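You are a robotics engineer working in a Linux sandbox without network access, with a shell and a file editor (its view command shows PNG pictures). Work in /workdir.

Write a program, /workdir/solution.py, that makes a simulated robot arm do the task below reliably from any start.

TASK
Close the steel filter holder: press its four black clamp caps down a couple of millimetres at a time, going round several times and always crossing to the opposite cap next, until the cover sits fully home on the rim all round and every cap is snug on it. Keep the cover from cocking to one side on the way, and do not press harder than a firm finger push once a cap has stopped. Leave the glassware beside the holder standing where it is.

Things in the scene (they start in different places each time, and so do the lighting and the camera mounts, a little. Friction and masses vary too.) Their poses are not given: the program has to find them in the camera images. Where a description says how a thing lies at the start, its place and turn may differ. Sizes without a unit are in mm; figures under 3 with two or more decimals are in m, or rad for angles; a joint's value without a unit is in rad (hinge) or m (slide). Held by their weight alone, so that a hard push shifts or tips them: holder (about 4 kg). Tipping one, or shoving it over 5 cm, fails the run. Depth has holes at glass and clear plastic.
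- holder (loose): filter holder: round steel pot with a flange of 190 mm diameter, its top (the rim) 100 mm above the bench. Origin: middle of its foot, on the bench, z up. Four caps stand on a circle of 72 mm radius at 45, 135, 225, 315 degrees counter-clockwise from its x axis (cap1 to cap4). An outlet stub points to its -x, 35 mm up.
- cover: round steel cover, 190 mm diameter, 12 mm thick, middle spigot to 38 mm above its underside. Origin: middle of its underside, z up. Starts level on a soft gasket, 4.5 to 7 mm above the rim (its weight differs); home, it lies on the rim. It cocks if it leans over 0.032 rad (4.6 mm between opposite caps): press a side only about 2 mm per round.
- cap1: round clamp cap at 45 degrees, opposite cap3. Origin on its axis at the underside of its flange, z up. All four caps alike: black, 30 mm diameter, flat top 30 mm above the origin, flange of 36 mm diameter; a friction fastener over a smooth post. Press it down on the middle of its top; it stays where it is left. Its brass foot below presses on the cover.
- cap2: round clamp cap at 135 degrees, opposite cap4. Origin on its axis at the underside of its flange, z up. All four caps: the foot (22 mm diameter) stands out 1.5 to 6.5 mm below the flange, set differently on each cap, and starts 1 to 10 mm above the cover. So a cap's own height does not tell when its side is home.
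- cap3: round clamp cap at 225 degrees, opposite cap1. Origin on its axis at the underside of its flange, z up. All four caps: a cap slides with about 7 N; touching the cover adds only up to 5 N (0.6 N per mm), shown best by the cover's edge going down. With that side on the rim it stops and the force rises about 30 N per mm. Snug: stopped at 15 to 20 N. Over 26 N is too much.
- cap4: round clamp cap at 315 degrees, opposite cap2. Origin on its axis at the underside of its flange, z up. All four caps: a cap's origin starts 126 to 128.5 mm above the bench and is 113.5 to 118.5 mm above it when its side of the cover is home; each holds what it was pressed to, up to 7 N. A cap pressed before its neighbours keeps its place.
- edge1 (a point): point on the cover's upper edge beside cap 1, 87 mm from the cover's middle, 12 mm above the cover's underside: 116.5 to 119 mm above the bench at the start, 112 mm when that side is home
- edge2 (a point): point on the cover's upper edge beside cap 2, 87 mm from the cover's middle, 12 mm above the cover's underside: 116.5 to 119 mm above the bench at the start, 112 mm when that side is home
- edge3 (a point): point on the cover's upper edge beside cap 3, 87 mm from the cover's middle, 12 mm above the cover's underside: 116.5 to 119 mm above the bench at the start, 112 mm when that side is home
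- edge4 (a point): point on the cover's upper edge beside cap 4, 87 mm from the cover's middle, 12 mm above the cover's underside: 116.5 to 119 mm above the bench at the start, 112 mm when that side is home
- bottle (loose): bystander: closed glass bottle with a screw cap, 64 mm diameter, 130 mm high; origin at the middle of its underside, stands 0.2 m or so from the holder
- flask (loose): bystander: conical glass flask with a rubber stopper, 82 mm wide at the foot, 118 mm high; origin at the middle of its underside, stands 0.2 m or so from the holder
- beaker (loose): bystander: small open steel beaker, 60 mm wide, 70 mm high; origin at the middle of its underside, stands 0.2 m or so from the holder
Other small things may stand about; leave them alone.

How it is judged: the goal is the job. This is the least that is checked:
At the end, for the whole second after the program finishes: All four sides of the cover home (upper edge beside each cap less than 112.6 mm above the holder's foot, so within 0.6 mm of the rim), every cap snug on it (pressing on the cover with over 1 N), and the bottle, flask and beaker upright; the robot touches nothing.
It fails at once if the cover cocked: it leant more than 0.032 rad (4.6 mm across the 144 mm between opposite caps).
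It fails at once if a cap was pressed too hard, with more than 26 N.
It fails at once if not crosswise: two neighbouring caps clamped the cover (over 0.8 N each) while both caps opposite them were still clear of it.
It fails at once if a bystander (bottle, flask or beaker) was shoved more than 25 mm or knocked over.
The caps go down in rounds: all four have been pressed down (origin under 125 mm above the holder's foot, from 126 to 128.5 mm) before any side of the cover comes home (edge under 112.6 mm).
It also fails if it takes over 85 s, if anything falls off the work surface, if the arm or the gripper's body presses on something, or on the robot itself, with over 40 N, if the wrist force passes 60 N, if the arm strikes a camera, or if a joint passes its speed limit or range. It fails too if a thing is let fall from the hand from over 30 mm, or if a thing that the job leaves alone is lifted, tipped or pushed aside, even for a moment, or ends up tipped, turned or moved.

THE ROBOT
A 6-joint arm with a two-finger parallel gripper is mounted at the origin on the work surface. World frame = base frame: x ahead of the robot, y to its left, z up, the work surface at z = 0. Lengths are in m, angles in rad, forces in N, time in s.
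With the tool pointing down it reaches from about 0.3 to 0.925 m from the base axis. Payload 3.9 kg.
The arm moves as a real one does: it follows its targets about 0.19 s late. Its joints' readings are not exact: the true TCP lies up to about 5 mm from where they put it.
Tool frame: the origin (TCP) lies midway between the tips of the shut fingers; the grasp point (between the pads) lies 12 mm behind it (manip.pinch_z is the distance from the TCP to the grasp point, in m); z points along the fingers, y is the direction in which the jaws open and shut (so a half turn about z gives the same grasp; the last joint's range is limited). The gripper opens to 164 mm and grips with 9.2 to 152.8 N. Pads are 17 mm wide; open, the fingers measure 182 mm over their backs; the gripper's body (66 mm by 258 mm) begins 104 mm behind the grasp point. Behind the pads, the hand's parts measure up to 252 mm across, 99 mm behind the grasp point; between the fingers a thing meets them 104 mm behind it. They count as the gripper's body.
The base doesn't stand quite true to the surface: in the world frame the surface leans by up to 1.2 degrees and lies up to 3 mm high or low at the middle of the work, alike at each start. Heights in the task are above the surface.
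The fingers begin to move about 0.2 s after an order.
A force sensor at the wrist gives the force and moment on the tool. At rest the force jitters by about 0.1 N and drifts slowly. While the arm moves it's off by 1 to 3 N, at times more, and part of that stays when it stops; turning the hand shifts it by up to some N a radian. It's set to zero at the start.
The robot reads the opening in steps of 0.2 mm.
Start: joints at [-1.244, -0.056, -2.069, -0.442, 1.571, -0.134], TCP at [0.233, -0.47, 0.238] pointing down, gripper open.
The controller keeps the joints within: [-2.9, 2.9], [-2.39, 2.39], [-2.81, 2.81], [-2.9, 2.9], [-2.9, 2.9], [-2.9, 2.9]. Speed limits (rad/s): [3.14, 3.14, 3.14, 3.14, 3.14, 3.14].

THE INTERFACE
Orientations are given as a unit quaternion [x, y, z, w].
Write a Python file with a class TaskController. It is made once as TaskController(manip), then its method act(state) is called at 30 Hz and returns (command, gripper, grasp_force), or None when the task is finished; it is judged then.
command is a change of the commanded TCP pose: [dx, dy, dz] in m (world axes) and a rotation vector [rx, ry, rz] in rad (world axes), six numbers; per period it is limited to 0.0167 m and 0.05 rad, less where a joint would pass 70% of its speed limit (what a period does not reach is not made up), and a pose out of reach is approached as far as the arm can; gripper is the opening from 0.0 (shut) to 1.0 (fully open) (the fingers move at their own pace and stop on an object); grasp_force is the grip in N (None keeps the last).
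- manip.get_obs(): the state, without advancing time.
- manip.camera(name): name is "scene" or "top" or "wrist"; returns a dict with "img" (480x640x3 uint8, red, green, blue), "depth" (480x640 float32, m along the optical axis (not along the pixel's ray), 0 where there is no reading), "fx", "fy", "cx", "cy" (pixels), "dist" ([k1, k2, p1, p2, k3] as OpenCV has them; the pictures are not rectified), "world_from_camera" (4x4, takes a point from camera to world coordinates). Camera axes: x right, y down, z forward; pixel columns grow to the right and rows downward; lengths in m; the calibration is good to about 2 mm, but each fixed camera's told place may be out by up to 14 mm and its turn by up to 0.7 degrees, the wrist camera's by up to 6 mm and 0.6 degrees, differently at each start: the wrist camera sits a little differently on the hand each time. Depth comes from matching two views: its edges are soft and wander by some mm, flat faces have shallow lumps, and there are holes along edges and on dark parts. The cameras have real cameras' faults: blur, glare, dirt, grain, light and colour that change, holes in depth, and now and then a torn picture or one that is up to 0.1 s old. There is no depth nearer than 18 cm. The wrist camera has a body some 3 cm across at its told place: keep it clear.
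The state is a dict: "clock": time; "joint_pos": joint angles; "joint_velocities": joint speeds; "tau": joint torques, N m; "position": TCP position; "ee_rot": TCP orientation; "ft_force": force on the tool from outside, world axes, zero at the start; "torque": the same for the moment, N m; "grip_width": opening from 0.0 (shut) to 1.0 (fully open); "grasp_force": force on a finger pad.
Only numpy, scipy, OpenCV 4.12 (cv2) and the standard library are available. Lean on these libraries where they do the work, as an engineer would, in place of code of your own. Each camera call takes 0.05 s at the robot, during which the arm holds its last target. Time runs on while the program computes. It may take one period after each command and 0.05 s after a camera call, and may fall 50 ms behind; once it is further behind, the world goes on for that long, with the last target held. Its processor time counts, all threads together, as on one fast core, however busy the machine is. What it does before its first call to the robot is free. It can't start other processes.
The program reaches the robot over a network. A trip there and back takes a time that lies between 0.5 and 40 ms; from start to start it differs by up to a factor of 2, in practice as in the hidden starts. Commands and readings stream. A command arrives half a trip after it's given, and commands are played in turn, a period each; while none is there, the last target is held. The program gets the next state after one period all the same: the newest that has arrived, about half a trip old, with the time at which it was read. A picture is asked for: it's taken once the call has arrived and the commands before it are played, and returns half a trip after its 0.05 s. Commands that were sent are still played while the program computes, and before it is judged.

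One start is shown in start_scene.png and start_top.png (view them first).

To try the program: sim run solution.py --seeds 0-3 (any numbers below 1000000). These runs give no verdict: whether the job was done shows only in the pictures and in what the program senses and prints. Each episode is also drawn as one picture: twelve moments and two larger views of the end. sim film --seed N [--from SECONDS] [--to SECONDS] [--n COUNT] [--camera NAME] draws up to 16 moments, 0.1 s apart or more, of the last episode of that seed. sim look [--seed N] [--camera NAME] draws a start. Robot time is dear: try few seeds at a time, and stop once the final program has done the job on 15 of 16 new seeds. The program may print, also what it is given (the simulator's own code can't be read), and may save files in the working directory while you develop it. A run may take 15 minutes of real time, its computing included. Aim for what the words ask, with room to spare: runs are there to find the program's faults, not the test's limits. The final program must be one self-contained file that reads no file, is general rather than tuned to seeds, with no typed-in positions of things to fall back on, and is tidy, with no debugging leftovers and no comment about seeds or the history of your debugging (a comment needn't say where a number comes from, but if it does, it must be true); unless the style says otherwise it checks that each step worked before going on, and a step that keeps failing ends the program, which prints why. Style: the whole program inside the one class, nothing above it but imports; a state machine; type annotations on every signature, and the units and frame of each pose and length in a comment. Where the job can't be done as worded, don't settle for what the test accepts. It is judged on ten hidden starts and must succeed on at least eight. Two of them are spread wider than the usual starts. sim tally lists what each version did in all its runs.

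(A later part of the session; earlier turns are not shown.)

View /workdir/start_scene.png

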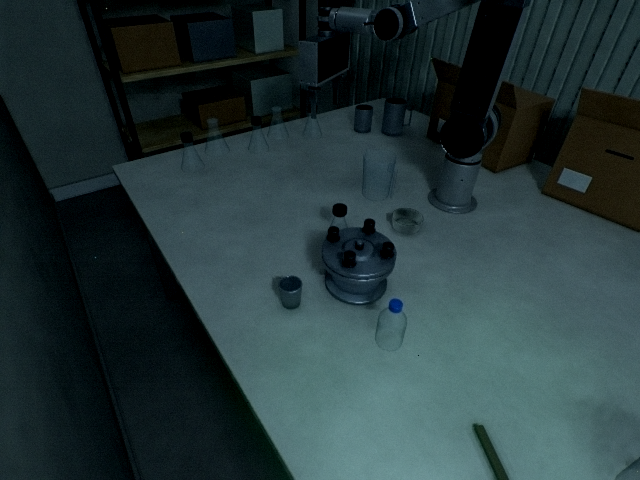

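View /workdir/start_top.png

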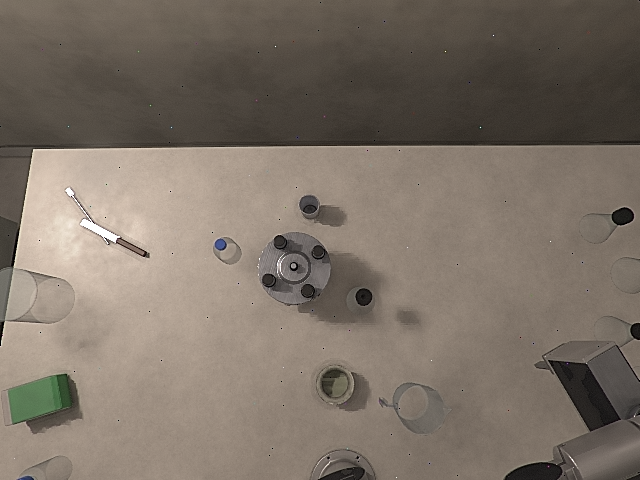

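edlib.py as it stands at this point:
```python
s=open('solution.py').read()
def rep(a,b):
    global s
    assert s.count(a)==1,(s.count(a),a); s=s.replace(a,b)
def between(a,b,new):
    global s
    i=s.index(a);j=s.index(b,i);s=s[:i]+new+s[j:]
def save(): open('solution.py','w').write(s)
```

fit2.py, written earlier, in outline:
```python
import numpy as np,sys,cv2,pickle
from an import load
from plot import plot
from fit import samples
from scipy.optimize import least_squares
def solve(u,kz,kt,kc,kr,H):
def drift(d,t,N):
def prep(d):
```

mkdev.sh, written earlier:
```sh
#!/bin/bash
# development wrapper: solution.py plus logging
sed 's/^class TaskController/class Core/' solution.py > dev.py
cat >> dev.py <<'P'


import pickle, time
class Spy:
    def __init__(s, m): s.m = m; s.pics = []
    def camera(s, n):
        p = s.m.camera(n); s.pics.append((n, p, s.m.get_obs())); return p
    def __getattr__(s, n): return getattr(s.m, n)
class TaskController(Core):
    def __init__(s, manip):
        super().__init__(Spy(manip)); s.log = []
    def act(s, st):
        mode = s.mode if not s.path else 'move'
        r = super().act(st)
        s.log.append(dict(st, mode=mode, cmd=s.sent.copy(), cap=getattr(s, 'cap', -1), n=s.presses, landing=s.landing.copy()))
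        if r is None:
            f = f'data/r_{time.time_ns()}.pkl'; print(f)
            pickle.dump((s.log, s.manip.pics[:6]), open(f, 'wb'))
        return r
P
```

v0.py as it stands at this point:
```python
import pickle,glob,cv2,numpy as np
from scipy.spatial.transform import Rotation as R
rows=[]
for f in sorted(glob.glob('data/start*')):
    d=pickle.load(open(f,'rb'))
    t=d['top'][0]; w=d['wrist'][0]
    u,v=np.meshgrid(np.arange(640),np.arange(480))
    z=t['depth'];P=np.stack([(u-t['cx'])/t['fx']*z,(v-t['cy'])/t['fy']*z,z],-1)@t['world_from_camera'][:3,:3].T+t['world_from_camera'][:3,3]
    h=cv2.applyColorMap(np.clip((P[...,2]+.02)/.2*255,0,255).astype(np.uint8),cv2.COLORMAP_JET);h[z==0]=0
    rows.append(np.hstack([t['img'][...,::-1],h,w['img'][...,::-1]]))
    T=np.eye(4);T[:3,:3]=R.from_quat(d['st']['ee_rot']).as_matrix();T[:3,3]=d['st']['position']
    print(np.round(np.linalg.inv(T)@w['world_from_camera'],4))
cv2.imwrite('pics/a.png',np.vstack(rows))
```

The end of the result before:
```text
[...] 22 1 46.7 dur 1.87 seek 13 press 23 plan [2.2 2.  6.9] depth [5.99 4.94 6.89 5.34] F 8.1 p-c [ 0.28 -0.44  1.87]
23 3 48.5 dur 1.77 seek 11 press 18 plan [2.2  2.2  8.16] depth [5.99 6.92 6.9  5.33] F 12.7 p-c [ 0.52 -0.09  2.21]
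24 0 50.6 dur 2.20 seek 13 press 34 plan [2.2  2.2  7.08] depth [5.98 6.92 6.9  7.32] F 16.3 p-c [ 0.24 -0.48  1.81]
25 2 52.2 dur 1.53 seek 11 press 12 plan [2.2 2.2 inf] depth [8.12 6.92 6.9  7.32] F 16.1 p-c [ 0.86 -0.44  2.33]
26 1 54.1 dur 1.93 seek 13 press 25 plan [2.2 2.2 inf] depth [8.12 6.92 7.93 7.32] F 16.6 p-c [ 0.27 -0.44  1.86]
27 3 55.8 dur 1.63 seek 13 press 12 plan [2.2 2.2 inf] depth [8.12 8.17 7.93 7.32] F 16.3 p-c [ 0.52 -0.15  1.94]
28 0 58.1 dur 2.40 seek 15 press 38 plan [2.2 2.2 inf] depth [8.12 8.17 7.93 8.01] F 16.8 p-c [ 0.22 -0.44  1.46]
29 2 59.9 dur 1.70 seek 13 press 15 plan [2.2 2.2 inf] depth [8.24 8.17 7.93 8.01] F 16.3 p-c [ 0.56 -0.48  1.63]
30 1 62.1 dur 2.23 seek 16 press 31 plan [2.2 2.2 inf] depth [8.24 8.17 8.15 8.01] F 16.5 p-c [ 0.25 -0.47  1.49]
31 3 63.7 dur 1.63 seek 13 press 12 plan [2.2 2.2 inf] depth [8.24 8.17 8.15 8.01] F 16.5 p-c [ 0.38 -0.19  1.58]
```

```bash
cd /workdir; sim film --seed 8 --from 50 --to 65 --n 16 --camera wrist; cat solution.py
```

View /workdir/pics/film_26_8.png

```text
picture: /workdir/pics/part_0_8.png
from collections import deque
from typing import Any, Callable, Optional

import cv2
import numpy as np
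from scipy.spatial import cKDTree
from scipy.spatial.transform import Rotation
from scipy.special import softmax


class TaskController:
    """Closes the filter holder by pressing its caps crosswise with the shut fingertips.

    The cameras give the caps' places; the rest is done by feel. The force beyond a cap's sliding
    friction is the load on its foot. A particle filter over a spring model of the cover turns those
    loads into how deep each foot is. Each stroke is cut so that the cover leans only a little even
    by the pessimistic guesses, and goes further only while the foot feels no load to speak of.

    States: survey -> inspect -> (travel -> seek -> press -> release, once a press) -> retreat.

    Units are m, N, s and rad. Points are in the world frame, z up, unless a comment says otherwise.
    A cap's height is the z the TCP reads when on its top. A foot's depth is how far it lies below
    the top of the undisturbed cover. Caps are numbered 0 to 3 round the holder.
    """

    DT = 1 / 30                 # s, control period
    DEADLINE = 81.0             # s, leaves time to end a press and retreat
    MAX_TRIES = 6
    ORDER = (0, 2, 1, 3)        # one round: each cap is followed or preceded by its opposite

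    CAP_CIRCLE = 0.072          # m, radius
    CAP_RISE = 0.042            # m, most that a cap's top starts above the cover
    GAPS = (0.0007, 0.0105)     # m, range of the gap under a foot at the start, with margin
    MAX_TRAVEL = 0.019          # m, more than any cap can go down
    COVER_RADIUS = 0.095        # m
    PAD_HALF_WIDTH = 0.0085     # m, tool x of the fingers' face towards the wrist camera

    LOOK_RISE = 0.21            # m, TCP above the cover for the wrist picture
    LOOK_BACK = 0.08            # m, TCP behind the cover's middle along tool x for that picture
    HEIGHT_DOUBT = 0.012        # m, most that the wrist camera's cap heights are out
    CLEARANCE = 0.005           # m, TCP above the caps between presses
    TRAVEL_SPEED = 0.42         # m/s, peak on long moves
    SEARCH = 0.01               # m/s, going down to the first cap
    FAST = 0.0045               # m/s, pressing
    GENTLE = 0.003              # m/s, pressing a cap that is already on its stop
    SLOW = 0.0012               # m/s, pressing where a small overrun matters
    LAG = 0.2                   # s, the arm trails its target by this
    RUN_ON = 0.55               # share of the motion under way that is still made after a lift order

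    STROKE = 0.0022             # m, longest press
    LEAD = 0.0021               # m, a cap may take its side this far below the opposite side
    WAIT_DEPTH = 0.0026         # m, deepest foot while any other is still in the air
    RIM_DEPTH = 0.0043          # m, from this foot depth on the cover may meet the rim
    SETTLED = 0.0004            # m, a snug cap gives less than this when pressed again

    F_CONTACT = 3.5             # N, fingers are on a cap
    F_LANDED = 0.45             # N, load beyond the opposite foot's that shows a foot to be leading
    F_ALONE = 0.65              # N, most load on a foot whose opposite is clear of the cover
    F_OVERRUN = 0.15            # N, load that the motion under way may add to that
    F_NOISE = 0.17              # N, of a push averaged over half a stroke
    F_YIELD = 10.0              # N, above this push the hand gives way sideways
    F_NEAR_STOP = 12.5          # N, the rim is close: finish the press
    F_SNUG = 15.3               # N, the cap has stopped: lift
    F_CEILING = 19.5            # N, motion still under way must not take the force past this
    F_BUMP = 12.0               # N, a collision between presses

    K_SINK = 1900.0             # N/m, gasket against sinking of the cover's middle
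    K_TILT = 1100.0             # N/m, gasket against tilt, as sinking at a cap less the middle's
    K_FOOT = 10500.0            # N/m, a foot on the cover
    K_LANDING = 800.0           # N/m, cover under a foot that has just landed
    K_STOP = 6500.0             # N/m, stopped cap and arm in series
    YIELD = 0.00035             # m/s per N, giving way to sideways force on the fingertips
    F_DRIFT = 0.006             # N/s, of the force sensor
    RISK = 0.05                 # share of the guesses that may object to a stroke
    GUESSES = 500               # particles

    def __init__(self, manip: Any) -> None:
        self.manip = manip
        self.handlers: dict[str, Callable[[], str]] = {
            "survey": self._survey, "inspect": self._inspect, "travel": self._travel,
            "seek": self._seek, "press": self._press, "release": self._release,
            "retreat": self._retreat}
        self.mode = "survey"
        self.since = 0.0                                    # s, when this state began
        self.tries = 0
        self.state: dict[str, Any] = {}
        self.tcp = np.zeros(3)                              # m, world, as read
        self.target = np.zeros(3)                           # m, world, wanted TCP
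        self.sent: deque[np.ndarray] = deque(maxlen=11)     # m, world, latest targets sent
        self.path: deque[np.ndarray] = deque()              # m, world, targets to come
        self.zero = np.zeros(3)                             # N, world, reading at rest in free air
        self.force = np.zeros(3)                            # N, world, less the sensor's zero

        self.cover = np.zeros(3)                            # m, world, middle of the cover's top
        self.caps = np.zeros((4, 3))                        # m, world, middles of the caps' tops
        self.touched = np.zeros(4, bool)
        self.travel = np.zeros(4)                           # m, each cap's way down so far
        self.random = np.random.default_rng(0)
        # One column a guess: four starting gaps (m), the push that slides a free cap (N), its drift (N/s).
        self.guesses = np.vstack([self.random.uniform(*self.GAPS, (4, self.GUESSES)),
                                  np.zeros(self.GUESSES), self.random.normal(0, self.F_DRIFT, self.GUESSES)])
        self.scores = np.zeros(self.GUESSES)                # log posterior of each guess
        self.readings = np.zeros((6, 0))                    # a column: four travels m, push N, clock s
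        self.read_caps = np.zeros(0, int)                   # the cap pressed in each reading
        self.peak = np.zeros(4)                             # N, most push in the latest press
        self.stopped = np.zeros(4, bool)                    # the latest press ended on the stop
        self.gave = np.full(4, np.inf)                      # m, travel in the latest press

        self.presses = 0
        self.cap = self.ORDER[0]
        self.stroke = 0.0                                   # m, most that this press may go
        self.sure = 0.0                                     # m, part of it that is safe at any load
        self.guard = 0.0                                    # N, push that ends the rest of it
        self.push = 0.0                                     # N, smoothed push while sliding
        self.trace: list[tuple[float, float]] = []          # (TCP z m, push N) through this press

    def act(self, state: dict[str, Any]) -> Optional[tuple[np.ndarray, float, float]]:
        """Runs one period. The hand stays shut and keeps its downward start orientation."""
        self.state = state
        self.tcp = np.array(state["position"], float)
        self.force = np.array(state["ft_force"], float) - self.zero
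        if not self.sent:
            self.target = self.tcp.copy()
            self.sent.append(self.tcp)

        mode = self.handlers[self.mode]()
        if mode == "done":
            return None
        if mode != self.mode:
            self.mode, self.since = mode, state["clock"]
        if self.path:
            self.target = self.path.popleft()
        step = self.target - self.sent[-1]
        self.sent.append(self.target.copy())
        return np.r_[step, 0.0, 0.0, 0.0], 0.0, 40.0

    # States

    def _survey(self) -> str:
        """Finds the holder with a fixed camera and sets off to look at it from above."""
        cover = self._find_cover(self.manip.camera("top" if self.tries < 3 else "scene"))
        if cover is None:
            return self._retry("the fixed cameras do not show the holder")
        self.cover, self.tries = cover, 0
        self._plan_look()
        return "inspect"

    def _inspect(self) -> str:
        """Finds the caps with the wrist camera and sets off for the first."""
        if self.path:
            return self._watch_for_bump()
        caps = self._find_caps(self.manip.camera("wrist"))
        if caps is None:
            self._plan_look()
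            return self._retry("the wrist camera does not show the caps")
        self.caps, self.tries = caps, 0
        self.zero = self.zero + self.force
        self._plan_line(caps[self.cap] + [0, 0, self.HEIGHT_DOUBT], 0.1)
        return "travel"

    def _travel(self) -> str:
        """Plays the move to just above the next cap, then sizes its press."""
        if self.path:
            self._stir()
            return self._watch_for_bump()
        self._size_press(self.cap)
        return "seek"

    def _seek(self) -> str:
        """Creeps down until the fingertips are on the cap."""
        cap = self.cap
        known = self.touched[cap]
        above = self.tcp[2] - self.caps[cap, 2]             # m
        arrived = self._elapsed() > self.LAG and above < (0.001 if known else self.HEIGHT_DOUBT)
        if arrived and self.force[2] > self.F_CONTACT:
            if np.linalg.norm(self.tcp[:2] - self.caps[cap, :2]) > 0.006:
                return self._stop("the fingers came down off the middle of a cap")
            if not known:
                # The very first touch also shows the camera's height error for all four caps.
                self.caps[cap if self.presses else slice(None), 2] += above
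                self.touched[cap] = True
            self.trace = []
            return self._press()
        if above < (-0.003 if known else -self.HEIGHT_DOUBT) or self._elapsed() > 6.0:
            return self._stop("no cap was felt under the fingers")
        if not self.touched.any():
            self._descend(self.SEARCH * self.LAG)
        elif self.sure > 0.0005 and self.peak[cap] < self.F_NEAR_STOP:
            self._descend(self._leeway(0.0) + max(above - 0.0001, 0.0))     # may arrive briskly
        else:
            self._descend(self._leeway(0.0) + 0.7 * max(above - 0.0005, 0.0))
        return "seek"

    def _press(self) -> str:
        """Slides the cap until its stroke is made, its foot lands or it is snug on the stop."""
        self.trace.append((self.tcp[2], self.force[2]))
        if self.force[2] > self.F_YIELD:
            self.target[:2] += self.YIELD * self.force[:2] * self.DT
        moved = self.caps[self.cap, 2] - self.tcp[2]        # m
        if moved > 0.0001 and len(self.trace) > 2:
            self.push += 0.5 * (self.force[2] - self.push)
        reach = moved + self.RUN_ON * self._under_way()     # m, if the lift is ordered now
        if self.force[2] > self.F_NEAR_STOP:
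            reach -= 0.0005
        leading = reach >= self.sure and min(self.force[2], self.push) >= self.guard
        if self.force[2] >= self.F_SNUG or leading or reach >= self.stroke:
            self._plan_hop(self.ORDER[(self.presses + 1) % 4])
            return "release"
        if self.mode == "press" and self._elapsed() > 4.0:
            return self._stop("a cap neither slides nor comes up against its stop")
        self._descend(self._leeway(moved))
        return "press"

    def _release(self) -> str:
        """Follows the press to its end while the hand lifts, then takes stock."""
        if self.force[2] > self.F_CONTACT:
            self.trace.append((self.tcp[2], self.force[2]))
            return self._stop("the fingers did not come off a cap") if self._elapsed() > 0.6 else "release"
        self._learn(self.cap)
        self.presses += 1
        out_of_time = self.state["clock"] > self.DEADLINE
        if self.stopped.all() and (self.gave.max() < self.SETTLED or out_of_time):
            return self._finish(f"Closed after {self.presses} presses: all four caps are on their stops"
                                f" and last gave at most {self.gave.max() * 1000:.2f} mm.")
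        if self.travel[self.cap] > self.MAX_TRAVEL:
            return self._stop("a cap went down further than it can without stopping")
        if out_of_time:
            return self._stop(f"out of time with {self.stopped.sum()} caps on their stops")
        self.cap = self.ORDER[self.presses % 4]
        return "travel"

    def _retreat(self) -> str:
        return "retreat" if self.path else "done"

    # Leaving a state

    def _elapsed(self) -> float:
        return self.state["clock"] - self.since

    def _watch_for_bump(self) -> str:
        if np.linalg.norm(self.force) > self.F_BUMP:
            return self._stop("the hand bumped into something")
        return self.mode

    def _retry(self, reason: str) -> str:
        self.tries += 1
        return self._stop(reason) if self.tries >= self.MAX_TRIES else self.mode

    def _stop(self, reason: str) -> str:
        return self._finish(f"Gave up: {reason}.")

    def _finish(self, message: str) -> str:
        print(message)
        self.path.clear()
        self._plan_line(self.target + [0, 0, 0.04], 0.3)
        return "retreat"

    # The cover, by feel

    def _size_press(self, cap: int) -> None:
        """Sets how far this cap may go, and the push at which it must end early."""
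        self.stroke = self.sure = self.STROKE
        self.guard, self.push = np.inf, 0.0
        if not self.touched[cap] or self.stopped.any():
            return      # a first stroke cannot load a foot much, and at the end the rim bounds the tilt

        strokes = np.linspace(0.0, self.STROKE, 12)                     # m
        depth = self.travel[:, None] - self.guesses[:4]                 # m, [cap, guess]
        trials = np.repeat(depth[:, None], len(strokes), axis=1)        # m, [cap, stroke, guess]
        trials[cap] += strokes[:, None]
        sides, loads = self._rest(trials)
        opposite = (cap + 2) % 4
        cocking = sides[cap] - sides[opposite] > self.LEAD
        alone = (loads > self.F_ALONE) & (np.roll(loads, 2, axis=0) == 0)
        one_sided = alone[cap] & (alone[cap - 1] | alone[opposite - 1])
        early = alone[cap] & (sides[opposite] - trials[opposite] > self.STROKE / 2)
        self.sure = strokes[(cocking | one_sided | early).mean(axis=1) <= self.RISK].max(initial=0.0)
        # Equal loads on opposite feet mean a level cover.
        friction = np.mean(self.guesses[4] + self.guesses[5] * self.state["clock"])
        self.guard = friction + np.quantile(loads[opposite, 0], 0.1) + self.F_LANDED
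        least, self.push = friction + np.quantile(loads[cap, 0], [0.1, 0.9])
        if least >= self.guard:
            self.stroke = self.sure
        likely = np.median(depth, axis=1)                               # m
        if likely.min() < 0:
            self.stroke = float(np.clip(self.WAIT_DEPTH - likely[cap], 0.0, self.stroke))

    def _learn(self, cap: int) -> None:
        """Updates the cap's height from the press just made, and the guesses from its force."""
        height, push = np.array(self.trace).T               # m, N
        moved = self.caps[cap, 2] - height                  # m
        sliding = moved > 0.0001
        sliding[:2] = sliding[-1:] = False
        parts = np.array_split(np.flatnonzero(sliding), 1 + (sliding.sum() >= 8))
        travel = np.tile(self.travel[:, None], len(parts))  # m, [cap, part]

        self.gave[cap] = max(moved.max(), 0.0)
        self.caps[cap, 2] -= self.gave[cap]
        self.travel[cap] += self.gave[cap]
        self.peak[cap] = push.max()
        self.stopped = self.peak >= self.F_SNUG
        if sliding.any() and self._clear_of_rim():
            travel[cap] += [moved[part].mean() for part in parts]
            self._weigh(cap, travel, np.array([push[part].mean() for part in parts]))

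    def _clear_of_rim(self) -> bool:
        deepest = (self.travel - np.median(self.guesses[:4], axis=1)).max()     # m
        return deepest < self.RIM_DEPTH and not self.stopped.any()

    def _weigh(self, cap: int, travel: np.ndarray, push: np.ndarray) -> None:
        """Adds the pushes (N) felt at these travels (m) and redraws the guesses to suit them."""
        clock = self.state["clock"]
        if not self.read_caps.size:
            self.guesses[4] = self.random.normal(push[0], 2 * self.F_NOISE, self.GUESSES)
        self.readings = np.hstack([self.readings, np.vstack([travel, push, np.full(len(push), clock)])])
        self.read_caps = np.r_[self.read_caps, [cap] * len(push)]
        scores = self._score(self.guesses)
        drawn = self.random.choice(self.GUESSES, self.GUESSES, p=softmax(scores - self.scores))
        self.guesses, self.scores = self.guesses[:, drawn], scores[drawn]

    def _stir(self) -> None:
        """One Metropolis step, which lets the guesses find any explanation that they have lost."""
        if not self.read_caps.size or self.stopped.any():
            return
        count = self.GUESSES
        moves = 0.6 * (self.random.permutation(self.guesses, axis=1) - self.random.permutation(self.guesses, axis=1))
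        moves[4] += self.random.normal(0, 0.02, count)
        jumpers = np.flatnonzero(self.random.random(count) < 0.6)
        moves[:, jumpers] = 0.0
        sizes = self.random.choice([0.0003, 0.001, 0.003], len(jumpers))        # m
        moves[self.random.integers(4, size=len(jumpers)), jumpers] = self.random.normal(0, sizes)
        scores = self._score(self.guesses + moves)
        taken = scores - self.scores > -self.random.exponential(size=count)
        self.guesses[:, taken] += moves[:, taken]
        self.scores[taken] = scores[taken]

    def _score(self, guesses: np.ndarray) -> np.ndarray:
        """Log posterior of each guess, with Student's t noise on the readings."""
        gaps, friction, drift = guesses[:4], guesses[4], guesses[5]
        push, clock = self.readings[4:, :, None]
        loads = self._rest((self.readings[:4, :, None] - gaps[:, None]).astype(np.float32))[1]
        load = loads[self.read_caps, np.arange(len(push))]  # N, [reading, guess]
        noise = self.F_NOISE + 0.1 * load                   # N, the model is rougher under load
        misfit = (push - friction - drift * clock - load) / noise
        score = -(3.5 * np.log1p(misfit ** 2 / 6) + np.log(noise)).sum(axis=0) - (drift / self.F_DRIFT) ** 2 / 2
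        return np.where(((gaps >= self.GAPS[0]) & (gaps <= self.GAPS[1])).all(axis=0), score, -np.inf)

    def _rest(self, depth: np.ndarray) -> tuple[np.ndarray, np.ndarray]:
        """The cover at rest under feet at these depths (m, caps along the first axis).

        Gives how far it has sunk under each foot (m) and each foot's load (N). Every pass balances
        the gasket against the feet that touched in the pass before.
        """
        sides = np.zeros_like(depth)
        for _ in range(5):
            feet = np.float32(self.K_FOOT) * (depth > sides)    # N/m
            pull = feet * depth                             # N
            skew, moment = feet[:2] - feet[2:], pull[:2] - pull[2:]
            rocking = self.K_TILT + feet[:2] + feet[2:]
            middle = ((pull.sum(axis=0) - (skew * moment / rocking).sum(axis=0))
                      / (self.K_SINK + feet.sum(axis=0) - (skew * skew / rocking).sum(axis=0)))
            tilt = (moment - skew * middle) / rocking
            sides = middle + np.concatenate([tilt, -tilt])
        return sides, self.K_FOOT * np.maximum(depth - sides, 0.0)

    # Motion

    def _under_way(self) -> float:
        """Downward motion (m) that has been ordered but not yet made."""
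        return float(np.mean([point[2] for point in self.sent][:-2]) - self.target[2])

    def _leeway(self, moved: float) -> float:
        """Motion (m) that may be under way once the cap has moved this far (m) in this press."""
        by_feel = (self.guard + self.F_OVERRUN - self.push) / self.K_LANDING
        leeway = min((self.stroke - moved) / self.RUN_ON, max((self.sure - moved) / self.RUN_ON, by_feel))
        speed = self.GENTLE if self.stopped[self.cap] else self.FAST
        return float(np.clip(leeway, self.SLOW * self.LAG, speed * self.LAG))

    def _descend(self, leeway: float) -> None:
        """Lowers the target a step, within the leeway (m) and so that a sudden stop does no harm."""
        under_way = self._under_way()
        step = np.clip(leeway - under_way, self.SLOW * self.DT, leeway / self.LAG * self.DT)
        to_stop = (self.F_CEILING - self.force[2]) / self.K_STOP - under_way    # m
        self.target[2] -= np.clip(to_stop, 0.0, step)

    @staticmethod
    def _ease(share: np.ndarray) -> np.ndarray:
        return (1 - np.cos(np.pi * np.clip(share, 0, 1))) / 2

    def _plan_line(self, goal: np.ndarray, rest: float) -> None:
        """Plans a straight move to goal (m, world) and a rest (s) there."""
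        duration = max(0.4, np.pi / 2 * np.linalg.norm(goal - self.target) / self.TRAVEL_SPEED)
        times = np.arange(self.DT, duration + rest + self.DT, self.DT)
        self.path.extend(self.target + np.outer(self._ease(times / duration), goal - self.target))

    def _plan_look(self) -> None:
        """Plans the move to where the wrist camera sees the whole cover; a retry looks from aside."""
        aside = 0.015 * self.tries * (-1) ** self.tries     # m, along tool y
        offset = Rotation.from_quat(self.state["ee_rot"]).apply([-self.LOOK_BACK, aside, 0])
        self._plan_line(self.cover + offset + [0, 0, self.LOOK_RISE], 0.45)

    def _plan_hop(self, cap: int) -> None:
        """Plans the lift off the present cap, the crossing, and the drop to just above this cap."""
        hover = 0.0004 if self.touched[cap] else 0.0015                 # m
        goal = self.caps[cap] + [0, 0, hover]
        high = max(self.tcp[2], self.caps[cap, 2]) + self.CLEARANCE     # m, world z
        lift, wait, drop = 0.12, 0.07, 0.25                             # s
        crossing = 1.55 * np.sqrt(np.linalg.norm(goal[:2] - self.target[:2]))   # s, at 2 m/s^2
        times = np.arange(self.DT, wait + crossing + 0.12, self.DT)
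        points = self.target + np.outer(self._ease((times - wait) / crossing), goal - self.target)
        points[:, 2] = (self.target[2] + (high - self.target[2]) * self._ease(times / lift)
                        + (goal[2] - high) * self._ease((times - times[-1]) / drop + 1))
        # Aiming a little ahead along the crossing makes the arm settle sooner.
        points[1:-1, :2] += 0.08 * (points[2:, :2] - points[:-2, :2]) / (2 * self.DT)
        self.path.extend(points)

    # Vision

    @staticmethod
    def _cloud(picture: dict[str, Any], stride: int) -> np.ndarray:
        """The picture's depth as points (m, world)."""
        depth = picture["depth"][::stride, ::stride]
        rows, cols = np.nonzero(depth > 0)
        if not len(rows):
            return np.zeros((0, 3))
        matrix = np.array([[picture["fx"], 0, picture["cx"]], [0, picture["fy"], picture["cy"]], [0, 0, 1]])
        pixels = (np.c_[cols, rows] * stride).astype(np.float32).reshape(-1, 1, 2)
        rays = cv2.undistortPoints(pixels, matrix, np.asarray(picture["dist"])).reshape(-1, 2)
        pose = np.asarray(picture["world_from_camera"])
        return (np.c_[rays, np.ones(len(rays))] * depth[rows, cols, None]) @ pose[:3, :3].T + pose[:3, 3]

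    @staticmethod
    def _fit_plane(points: np.ndarray, level: float, bands: tuple[float, ...]) -> np.ndarray:
        """Plane z = [x, y, 1] @ result (m, world) through the points near z = level, in narrowing bands (m)."""
        design = np.c_[points[:, :2], np.ones(len(points))]
        plane = np.array([0.0, 0.0, level])
        for band in bands:
            near = abs(points[:, 2] - design @ plane) < band
            plane = np.linalg.lstsq(design[near], points[near, 2], rcond=None)[0]
        return plane

    def _find_cover(self, picture: dict[str, Any]) -> Optional[np.ndarray]:
        """Middle of the cover's top (m, world): a lone disc of its size at its height over the bench."""
        points = self._cloud(picture, 3)
        reach = np.hypot(points[:, 0], points[:, 1])
        points = points[(reach > 0.2) & (reach < 1.0)]
        bench = self._fit_plane(points, 0.0, (0.05, 0.02, 0.008))
        height = points[:, 2] - points[:, :2] @ bench[:2] - bench[2]
        raised = points[(height > 0.095) & (height < 0.175)]
        if len(raised) < 100:
            return None
        tree = cKDTree(raised[:, :2])
        trials = raised[::3, :2]
        inside = tree.query_ball_point(trials, self.COVER_RADIUS, return_length=True)
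        around = tree.query_ball_point(trials, 0.13, return_length=True) - inside
        centre = trials[np.argmax(inside - around)]
        for _ in range(3):
            disc = raised[tree.query_ball_point(centre, self.COVER_RADIUS + 0.015)]
            centre = disc[:, :2].mean(axis=0)
        if len(disc) < 80:
            return None
        spread = np.sqrt(np.linalg.eigvalsh(np.cov(disc[:, :2].T)))     # m, half the radius for a disc
        if abs(spread - self.COVER_RADIUS / 2).max() > 0.012:
            return None
        return np.r_[centre, np.median(disc[:, 2])]

    def _find_caps(self, picture: dict[str, Any]) -> Optional[np.ndarray]:
        """Middles of the four caps' tops (m, world), in turn round the holder."""
        points = self._cloud(picture, 2)
        # The shut fingers are in the picture at a known place, which shows the camera's mounting error.
        hand = Rotation.from_quat(self.state["ee_rot"]).as_matrix()
        tool = (points - self.tcp) @ hand                               # m, tool frame
        fingers = tool[(np.hypot(tool[:, 0], tool[:, 1]) < 0.035) & (abs(tool[:, 2] + 0.025) < 0.015)]
        if len(fingers) < 30:
            return None
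        error = [np.median(fingers[:, 0]) - self.PAD_HALF_WIDTH,        # m, tool frame
                 np.percentile(fingers[:, 1], [5, 95]).mean(), 0.0]
        points = points - hand @ error

        points = points[(np.linalg.norm(points[:, :2] - self.cover[:2], axis=1) < 0.135)
                        & (abs(points[:, 2] - self.cover[2]) < 0.075)]
        if len(points) < 1500:
            return None
        level = np.median(points[:, 2])                                 # m, world z of the cover
        self.cover = np.r_[points[abs(points[:, 2] - level) <= 0.015, :2].mean(axis=0), level]
        # Places round the cover's middle as complex numbers: m, world x + i y.
        places = (points[:, :2] - self.cover[:2]) @ [1, 1j]
        ring = (abs(places) > 0.045) & (abs(places) < 0.105)
        plane = self._fit_plane(points[ring], level, (0.008, 0.003))
        height = points[:, 2] - points[:, :2] @ plane[:2] - plane[2]    # m, over the cover
        raised = ring & (height > 0.03) & (height < 0.05)

        corners = self.CAP_CIRCLE * 1j ** np.arange(4)
        turn = np.angle(np.exp(4j * np.angle(places[raised])).sum()) / 4
        seen, rise, counts = np.zeros(4, complex), np.full(4, self.CAP_RISE), np.zeros(4)
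        for cap, guess in enumerate(corners * np.exp(1j * turn)):
            top = raised & (abs(places - guess) < 0.03)
            if top.sum() >= 30:
                top &= height > np.median(height[top]) - 0.003
                seen[cap], rise[cap], counts[cap] = places[top].mean(), np.median(height[top]), top.sum()
        whole = counts > 0.6 * counts.max()
        if whole.sum() < 3:
            return None
        seen, model = seen[whole], corners[whole]
        spin = np.exp(1j * np.angle(np.vdot(model - model.mean(), seen - seen.mean())))
        fitted = seen.mean() + (corners - model.mean()) * spin
        if abs(fitted[whole] - seen).max() > 0.004:
            return None
        xy = self.cover[:2] + np.c_[fitted.real, fitted.imag]
        return np.c_[xy, xy @ plane[:2] + plane[2] + rise]
```

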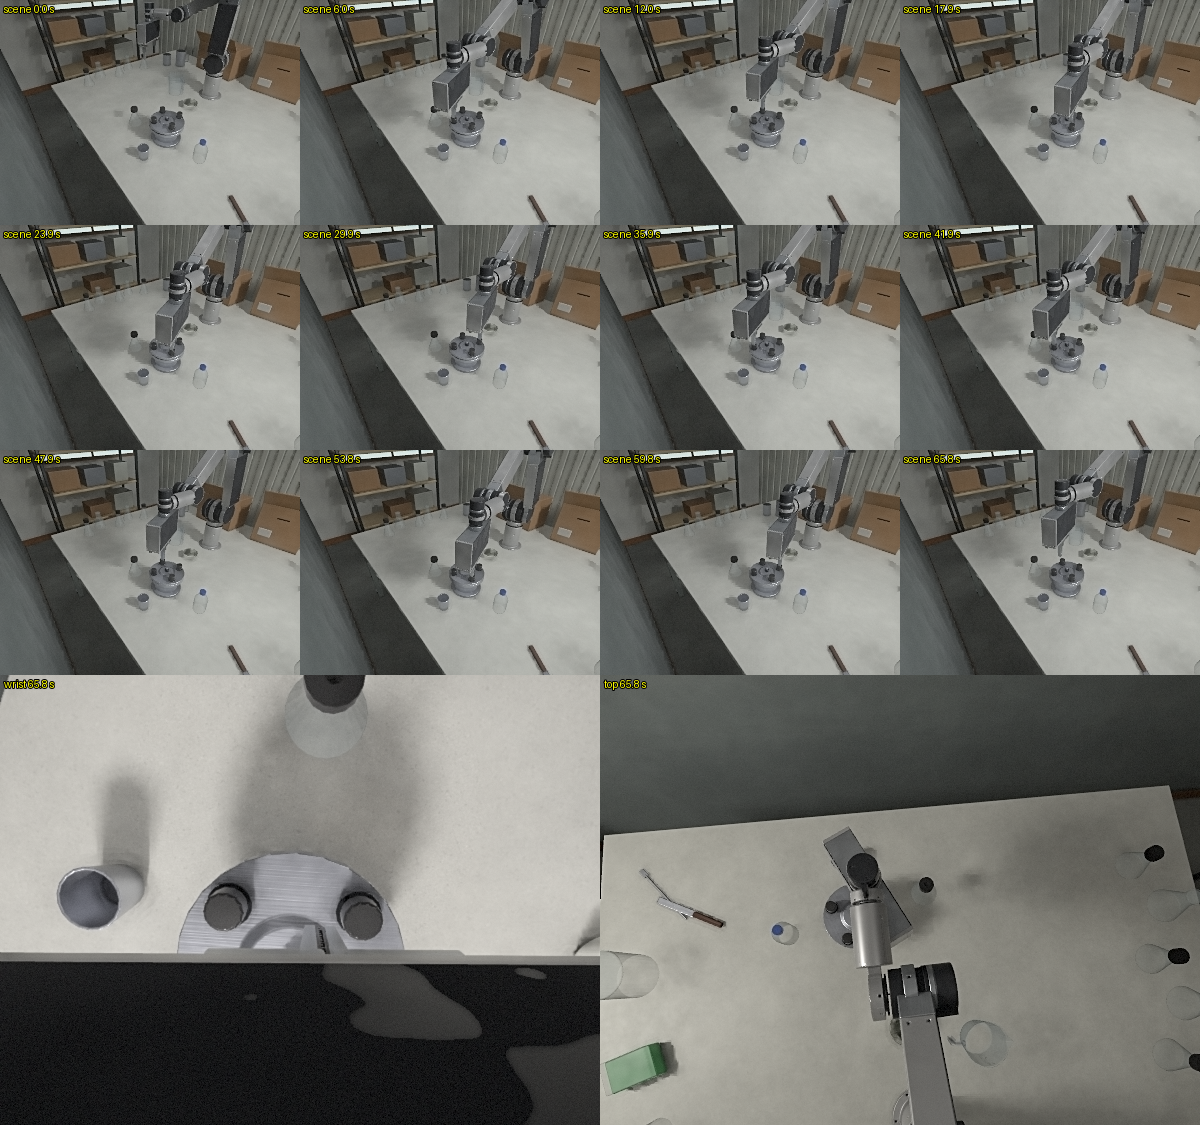

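View /workdir/pics/part_0_8.png

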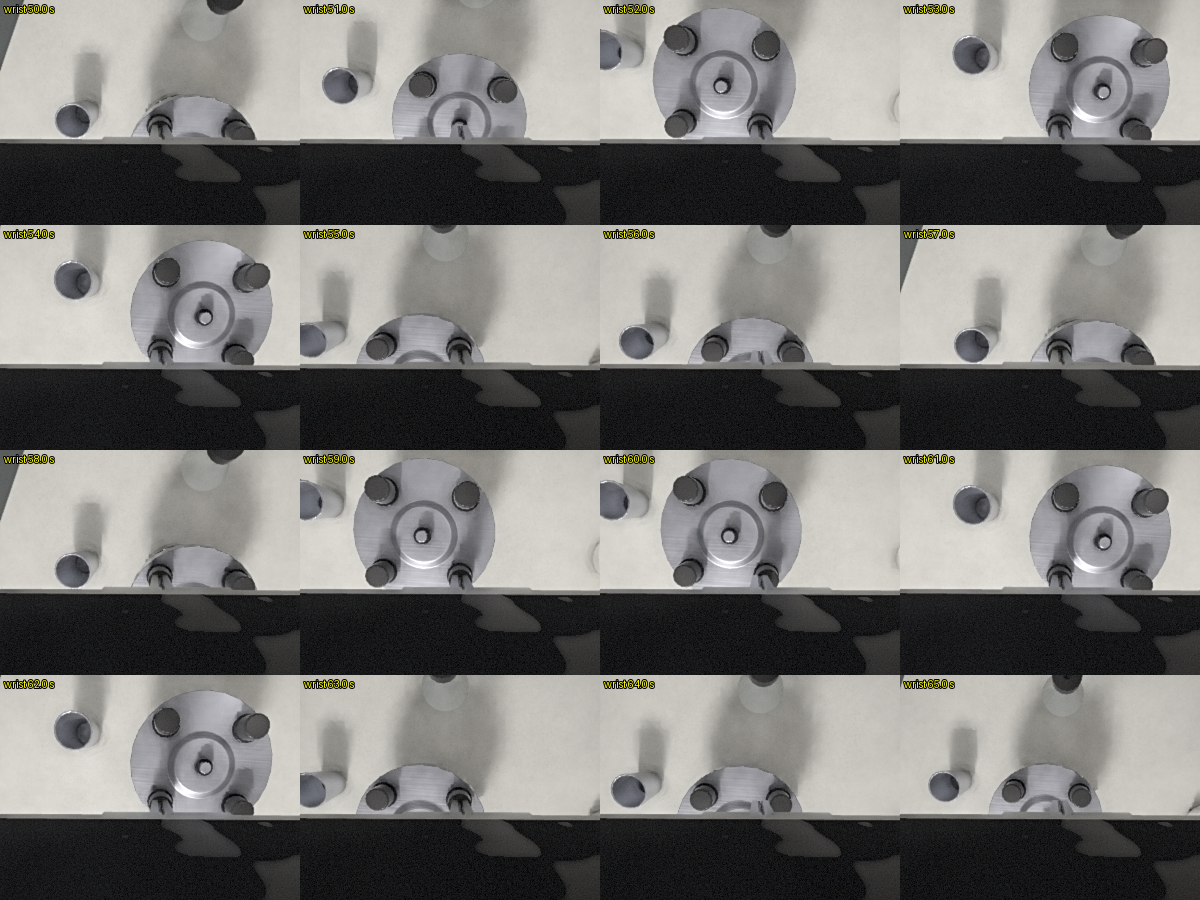

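```bash
cd /workdir; cat > ed.py <<'E'
import edlib,re
from edlib import *
edlib.s=re.sub(r'self\.travel\b','self.sunk',edlib.s)
rep('self.sunk = np.zeros(4)                           #','self.sunk = np.zeros(4)                             #')
rep('depth = self.sunk[:, None] - self.guesses[:4]                 #','depth = self.sunk[:, None] - self.guesses[:4]                   #')
rep('travel = np.tile(self.sunk[:, None], len(parts))  #','travel = np.tile(self.sunk[:, None], len(parts))    #')
rep('DEADLINE = 81.0','DEADLINE = 80.0')
rep('# one round: each cap is followed or preceded by its opposite','# one round: a cap, its opposite, then the other pair')
rep('''    F_ALONE = 0.65              # N, most load on a foot whose opposite is clear of the cover
    F_OVERRUN = 0.15            # N, load that the motion under way may add to that
''','''    F_OVERRUN = 0.15            # N, load that the motion under way may add to that
    F_ALONE = 0.65              # N, most load on a foot whose opposite is clear of the cover
''')
rep('''    F_DRIFT = 0.006             # N/s, of the force sensor
''','\n')
rep('''    F_YIELD =''','''    F_DRIFT = 0.006             # N/s, of the force sensor
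    F_YIELD =''')
rep('# particles','# particles in the filter')
rep('''        caps = self._find_caps(self.manip.camera("wrist"))
''','''        if np.linalg.norm(self.tcp - self.target) > 0.005:
            self.target = self.tcp.copy()
            self.sent.append(self.tcp)
            self._plan_look()
            return self._retry("the arm does not get above the holder")
        caps = self._find_caps(self.manip.camera("wrist"))
''')
between('        out_of_time = self.state','        if self.sunk[self.cap] >','''        print(f"Press {self.presses}: cap {self.cap} went down {self.gave[self.cap] * 1000:.2f} mm,"
              f" peak {self.peak[self.cap]:.1f} N")
        out_of_time = self.state["clock"] > self.DEADLINE
        if self.stopped.all() and self.gave.max() < self.SETTLED:
            return self._finish("Closed: all four caps are snug and stayed put when pressed again.")
        if self.stopped.all() and out_of_time:
            return self._finish("Closed: all four caps are snug, but no time is left to press them again.")
''')
rep('''        if self.force[2] > self.F_NEAR_STOP:
            reach -= 0.0005
        leading = reach >= self.sure and min(self.force[2], self.push) >= self.guard
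''','''        if self.force[2] > self.F_NEAR_STOP:
            reach -= 0.0005                                 # m, extra stroke to get on to the stop
        leading = reach >= self.sure and min(self.force[2], self.push) >= self.guard
''')
rep('''        cocking = sides[cap] - sides[opposite] > self.LEAD
''','''        # A guess objects to a stroke that leans the cover, or that loads this foot while its opposite
        # is clear and either a neighbour is loaded likewise or the opposite is still far from landing.
        cocking = sides[cap] - sides[opposite] > self.LEAD
''')
rep('''        friction = np.mean(self.guesses[4] + self.guesses[5] * self.state["clock"])
''','''        friction = np.mean(self.guesses[4] + self.guesses[5] * self.state["clock"])     # N
''')
rep('''            self.stroke = self.sure
''','''            self.stroke = self.sure                         # it leads already: nothing to feel for
''')
rep('''        moves = 0.6 * (self.random.permutation(self.guesses, axis=1) - self.random.permutation(self.guesses, axis=1))
''','''        # Some guesses move along the difference of two others; the rest change a single gap.
        one, other = (self.random.permutation(self.guesses, axis=1) for _ in range(2))
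        moves = 0.6 * (one - other)
''')
rep('''        score = -(3.5 * np.log1p(misfit ** 2 / 6) + np.log(noise)).sum(axis=0) - (drift / self.F_DRIFT) ** 2 / 2
''','''        score = -(3.5 * np.log1p(misfit ** 2 / 6) + np.log(noise)).sum(axis=0)
        score -= (drift / self.F_DRIFT) ** 2 / 2
''')
rep('''        return np.r_[step, 0.0, 0.0, 0.0], 0.0, 40.0''','''        return np.r_[step, 0.0, 0.0, 0.0], 0.0, self.F_GRIP''')
rep('''    F_CONTACT =''','''    F_GRIP = 40.0               # N, holds the fingers shut
    F_CONTACT =''')
rep('''    def _retreat(self) -> str:
''','''    def _retreat(self) -> str:
        """Plays the lift clear of the holder."""
''')
save()
E
python3 ed.py; sed -i 's/c\.travel/c.sunk/' off.py; sed -i 's/s\.travel/s.sunk/' mkdev.sh; python3 off.py 200 1; awk 'length>115' solution.py
cat > audit2.py <<'E'
"""Rebuilds each run from the program's printed presses: the home stops give the true foot levels."""
import sys,re,numpy as np
from fit2 import solve
from scipy.optimize import least_squares
txt=open(sys.argv[1]).read()
for blk in re.split(r'(?m)^(?=seed \d+: )',txt)[1:]:
    P=np.array(re.findall(r'cap (\d) went down ([\d.]+) mm, peak ([\d.]+)',blk),float)
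    head=blk.split('\n')[0];end=re.search(r'(Closed|Gave up|Traceback).*',blk);w=re.search(r"wrist_N': ([\d.]+), 'joint_speed': ([\d.]+)",blk)
    if len(P)<12: print(head,end and end.group(0));continue
    I=P[:,0].astype(int);S=np.cumsum(np.eye(4)[I]*P[:,1:2],0);F=P[:,2];m=F<14
    def res(x):
        L=solve(S-S[-1]+x[0]+1.3,1.8,1.15,10.3,4,x[0])[1][np.arange(len(I)),I]
        return (x[1]+L-F)[m]
    r=min((least_squares(res,[H,6.6],loss='soft_l1',f_scale=.3) for H in (4.5,5.5,6.5)),key=lambda r:r.cost);H=r.x[0]
    Sp=np.vstack([np.zeros(4),S]);D=np.vstack([Sp[:-1]+(Sp[1:]-Sp[:-1])*a for a in np.linspace(0,1,12)])
    X,L=solve(D-S[-1]+H+1.3,1.8,1.15,10.3,4,H)
    cross=max((np.minimum(L[:,j],L[:,(j+1)%4])*((L[:,(j+2)%4]<.1)&(L[:,(j+3)%4]<.1))).max() for j in range(4))
    first=np.argmax(F>15)
    print(f"{head[:28]:28} n={len(I)} H={H:.1f} rms={r.fun.std():.2f} tilt={2*np.hypot(X[:,1],X[:,2]).max():.1f} cross={cross:.2f} stroke<={P[:,1].max():.2f} short(<.5)={(P[:first,1]<.5).sum()} snug {F[F>15.2].min():.1f}-{F.max():.1f} gave {P[-4:,1].max():.2f} wrist {w.group(1)} js {w.group(2)} | {end.group(0)[:48]}")
E
sim run solution.py --seeds 100-103 > f1.txt; python3 audit2.py f1.txt; head -45 f1.txt
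```

```text
time [48.03 55.86 61.1  66.75 69.3  70.77] 96
presses [25. 29. 32. 36. 36. 37.] 96
tilt [1.1  1.42 1.73 2.12 2.72 3.01] 156
cross [0.   0.   0.21 0.53 0.69 0.73] 58
Fmax [15.6  16.29 16.8  17.35 17.88 18.18] 14
Lmin [6.91 7.15 7.35 7.45 7.52 7.55] 113
gap [-0.49 -0.4  -0.3  -0.24 -0.21 -0.2 ] 176
bad [] notclosed []
seed 100: ran (59.97 s)      n=32 H=4.8 rms=0.23 tilt=1.5 cross=0.27 stroke<=2.22 short(<.5)=2 snug 15.9-16.5 gave 0.25 wrist 18.38 js 0.3 | Closed: all four caps are snug and stayed put wh
seed 101: ran (65.58 s)      n=32 H=4.9 rms=0.18 tilt=1.3 cross=0.00 stroke<=2.31 short(<.5)=0 snug 15.6-16.6 gave 0.25 wrist 18.34 js 0.3 | Closed: all four caps are snug and stayed put wh
seed 102: ran (66.84 s)      n=38 H=5.0 rms=0.33 tilt=1.6 cross=0.00 stroke<=2.19 short(<.5)=5 snug 15.9-16.7 gave 0.08 wrist 19.12 js 0.31 | Closed: all four caps are snug and stayed put wh
seed 103: ran (61.88 s)      n=35 H=5.8 rms=0.29 tilt=1.5 cross=0.19 stroke<=2.27 short(<.5)=3 snug 16.2-16.7 gave 0.20 wrist 19.19 js 0.29 | Closed: all four caps are snug and stayed put wh
seed 100: ran (59.97 s)
  peaks (forces smoothed over 0.04 s; joint_speed as a share of its limit): {'wrist_N': 18.38, 'joint_speed': 0.3}
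  printed:
    Press 1: cap 0 went down 2.12 mm, peak 6.5 N
    Press 2: cap 2 went down 2.12 mm, peak 6.9 N
    Press 3: cap 1 went down 2.13 mm, peak 6.9 N
    Press 4: cap 3 went down 2.20 mm, peak 6.7 N
    Press 5: cap 0 went down 1.66 mm, peak 6.8 N
    Press 6: cap 2 went down 2.21 mm, peak 6.7 N
    Press 7: cap 1 went down 2.18 mm, peak 6.7 N
    Press 8: cap 3 went down 2.13 mm, peak 7.0 N
    Press 9: cap 0 went down 0.06 mm, peak 6.8 N
    Press 10: cap 2 went down 2.22 mm, peak 6.6 N
    Press 11: cap 1 went down 0.72 mm, peak 6.9 N
    Press 12: cap 3 went down 2.19 mm, peak 6.7 N
    Press 13: cap 0 went down 0.18 mm, peak 6.7 N
    Press 14: cap 2 went down 0.75 mm, peak 7.1 N
    Press 15: cap 1 went down 0.69 mm, peak 6.9 N
    Press 16: cap 3 went down 1.66 mm, peak 7.1 N
    Press 17: cap 0 went down 0.99 mm, peak 7.6 N
    Press 18: cap 2 went down 2.17 mm, peak 9.1 N
    Press 19: cap 1 went down 1.38 mm, peak 7.0 N
    Press 20: cap 3 went down 2.07 mm, peak 8.8 N
    Press 21: cap 0 went down 2.12 mm, peak 9.7 N
    Press 22: cap 2 went down 2.09 mm, peak 10.6 N
    Press 23: cap 1 went down 2.10 mm, peak 7.6 N
    Press 24: cap 3 went down 2.07 mm, peak 10.7 N
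    Press 25: cap 0 went down 2.15 mm, peak 16.0 N
    Press 26: cap 2 went down 0.97 mm, peak 15.9 N
    Press 27: cap 1 went down 1.40 mm, peak 16.2 N
    Press 28: cap 3 went down 1.34 mm, peak 16.5 N
    Press 29: cap 0 went down 0.16 mm, peak 16.5 N
    Press 30: cap 2 went down 0.25 mm, peak 15.9 N
    Press 31: cap 1 went down 0.00 mm, peak 16.2 N
    Press 32: cap 3 went down 0.10 mm, peak 16.3 N
    Closed: all four caps are snug and stayed put when pressed again.
seed 101: ran (65.58 s)
  peaks (forces smoothed over 0.04 s; joint_speed as a share of its limit): {'wrist_N': 18.34, 'joint_speed': 0.3}
  printed:
    Press 1: cap 0 went down 2.20 mm, peak 6.7 N
    Press 2: cap 2 went down 2.18 mm, peak 7.0 N
    Press 3: cap 1 went down 2.15 mm, peak 6.9 N
    Press 4: cap 3 went down 2.17 mm, peak 6.6 N
    Press 5: cap 0 went down 2.18 mm, peak 6.5 N
    Press 6: cap 2 went down 2.21 mm, peak 6.9 N
```

```bash
cd /workdir; sim run solution.py --seeds 104-109 > f2.txt; python3 audit2.py f2.txt
```

```text
seed 104: ran (59.08 s, 0.25 n=32 H=4.5 rms=0.19 tilt=1.2 cross=0.00 stroke<=2.21 short(<.5)=1 snug 15.7-16.4 gave 0.23 wrist 18.65 js 0.32 | Closed: all four caps are snug and stayed put wh
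seed 105: ran (61.67 s)      n=32 H=5.9 rms=0.26 tilt=1.7 cross=0.14 stroke<=2.23 short(<.5)=1 snug 15.9-16.4 gave 0.20 wrist 18.6 js 0.34 | Closed: all four caps are snug and stayed put wh
seed 106: ran (60.02 s, 0.2  n=33 H=6.6 rms=0.20 tilt=1.8 cross=0.01 stroke<=2.23 short(<.5)=0 snug 15.9-16.5 gave 0.19 wrist 18.12 js 0.3 | Closed: all four caps are snug and stayed put wh
seed 107: ran (58.44 s)      n=31 H=5.1 rms=0.49 tilt=1.2 cross=0.00 stroke<=2.25 short(<.5)=0 snug 16.0-16.5 gave 0.38 wrist 19.29 js 0.31 | Closed: all four caps are snug and stayed put wh
seed 108: ran (60.84 s)      n=33 H=5.7 rms=0.31 tilt=1.6 cross=0.03 stroke<=2.22 short(<.5)=1 snug 15.7-16.8 gave 0.31 wrist 19.39 js 0.29 | Closed: all four caps are snug and stayed put wh
seed 109: ran (59.92 s)      n=35 H=4.8 rms=0.16 tilt=1.6 cross=0.00 stroke<=2.26 short(<.5)=2 snug 15.9-18.1 gave 0.11 wrist 21.45 js 0.34 | Closed: all four caps are snug and stayed put wh
```

```bash
cd /workdir; sim run solution.py --seeds 110-115 > f3.txt; python3 audit2.py f3.txt; sim tally; python3 - <<'E'
import cv2,glob,numpy as np
T=[]
for s in range(100,116):
    im=cv2.imread(sorted(glob.glob(f'pics/film_*_{s}.png'))[-1]);a=np.hstack([im[30:200,40:270],im[480:650,940:1170]]);cv2.putText(a,str(s),(3,15),0,.6,(0,255,255),2);T.append(a)
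cv2.imwrite('pics/a.png',np.vstack([np.hstack(T[i:i+4]) for i in range(0,16,4)]))
E
```

View /workdir/pics/a.png

```text
seed 110: ran (54.45 s)      n=29 H=5.8 rms=0.35 tilt=1.6 cross=0.12 stroke<=2.24 short(<.5)=0 snug 15.6-16.9 gave 0.19 wrist 18.56 js 0.31 | Closed: all four caps are snug and stayed put wh
seed 111: ran (54.42 s)      n=29 H=4.7 rms=0.38 tilt=1.6 cross=0.11 stroke<=2.31 short(<.5)=0 snug 16.1-16.8 gave 0.11 wrist 18.36 js 0.29 | Closed: all four caps are snug and stayed put wh
seed 112: ran (62.04 s)      n=33 H=6.1 rms=0.47 tilt=1.8 cross=0.34 stroke<=2.24 short(<.5)=2 snug 15.8-16.7 gave 0.17 wrist 18.58 js 0.34 | Closed: all four caps are snug and stayed put wh
seed 113: ran (60.25 s)      n=31 H=6.4 rms=0.43 tilt=2.0 cross=0.35 stroke<=2.28 short(<.5)=1 snug 15.9-16.8 gave 0.21 wrist 19.51 js 0.31 | Closed: all four caps are snug and stayed put wh
seed 114: ran (59.24 s)      n=30 H=6.1 rms=0.21 tilt=1.3 cross=0.40 stroke<=2.30 short(<.5)=0 snug 16.1-16.8 gave 0.22 wrist 18.5 js 0.3 | Closed: all four caps are snug and stayed put wh
seed 115: ran (60.21 s)      n=32 H=4.8 rms=0.20 tilt=1.7 cross=0.28 stroke<=2.25 short(<.5)=2 snug 15.9-16.5 gave 0.22 wrist 18.24 js 0.31 | Closed: all four caps are snug and stayed put wh
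version 1, probe0.py: 4 runs, on seeds 0-3; peak wrist force 0 N, highest fall 0 mm, largest shift of a thing to be left alone 0 mm
version 2, probe1.py: 1 runs, on seeds 0; peak wrist force 28 N, highest fall 0 mm, largest shift of a thing to be left alone 0 mm
version 3, probe2.py: 4 runs, on seeds 1-4; peak wrist force 3 N, highest fall 0 mm, largest shift of a thing to be left alone 0 mm
version 4, dev.py: 2 runs, on seeds 1-2; peak wrist force 19 N, highest fall 0 mm, largest shift of a thing to be left alone 0 mm
version 5, dev.py: 3 runs, on seeds 5-7; peak wrist force 19 N, highest fall 0 mm, largest shift of a thing to be left alone 0 mm
version 6, dev.py: 2 runs, on seeds 6-7; peak wrist force 24 N, highest fall 0 mm, largest shift of a thing to be left alone 0 mm
version 7, dev.py: 4 runs, on seeds 6,8-10; peak wrist force 18 N, highest fall 0 mm, largest shift of a thing to be left alone 0 mm
version 8, dev.py: 3 runs, on seeds 6,8-9; peak wrist force 19 N, highest fall 0 mm, largest shift of a thing to be left alone 0 mm
version 9, dev.py: 3 runs, on seeds 6,8-9; peak wrist force 20 N, highest fall 0 mm, largest shift of a thing to be left alone 0 mm
version 10, solution.py as it stands: 16 runs, on seeds 100-115; peak wrist force 21 N, highest fall 0 mm, largest shift of a thing to be left alone 0 mm
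```

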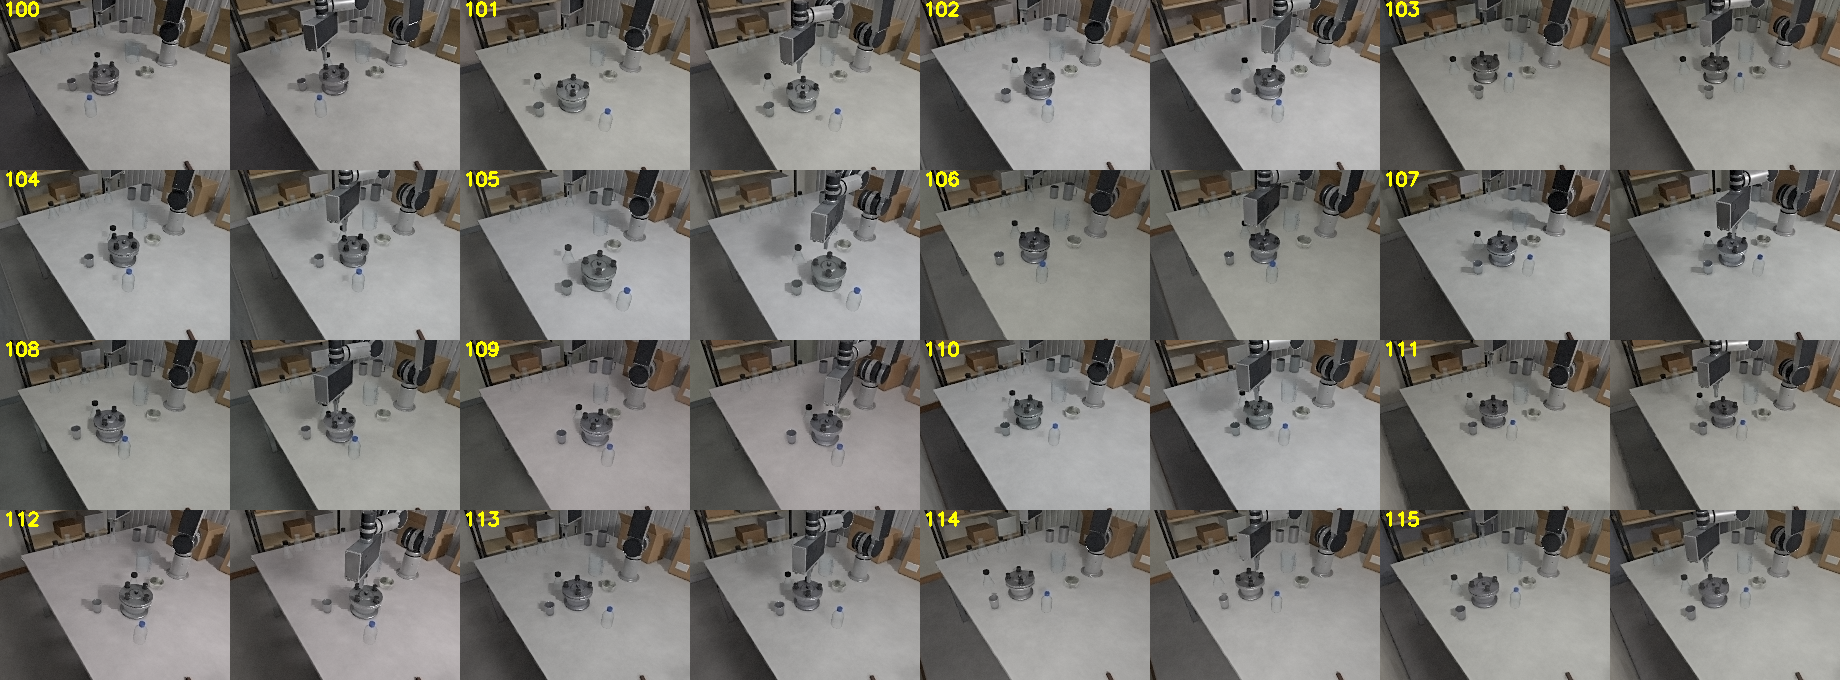

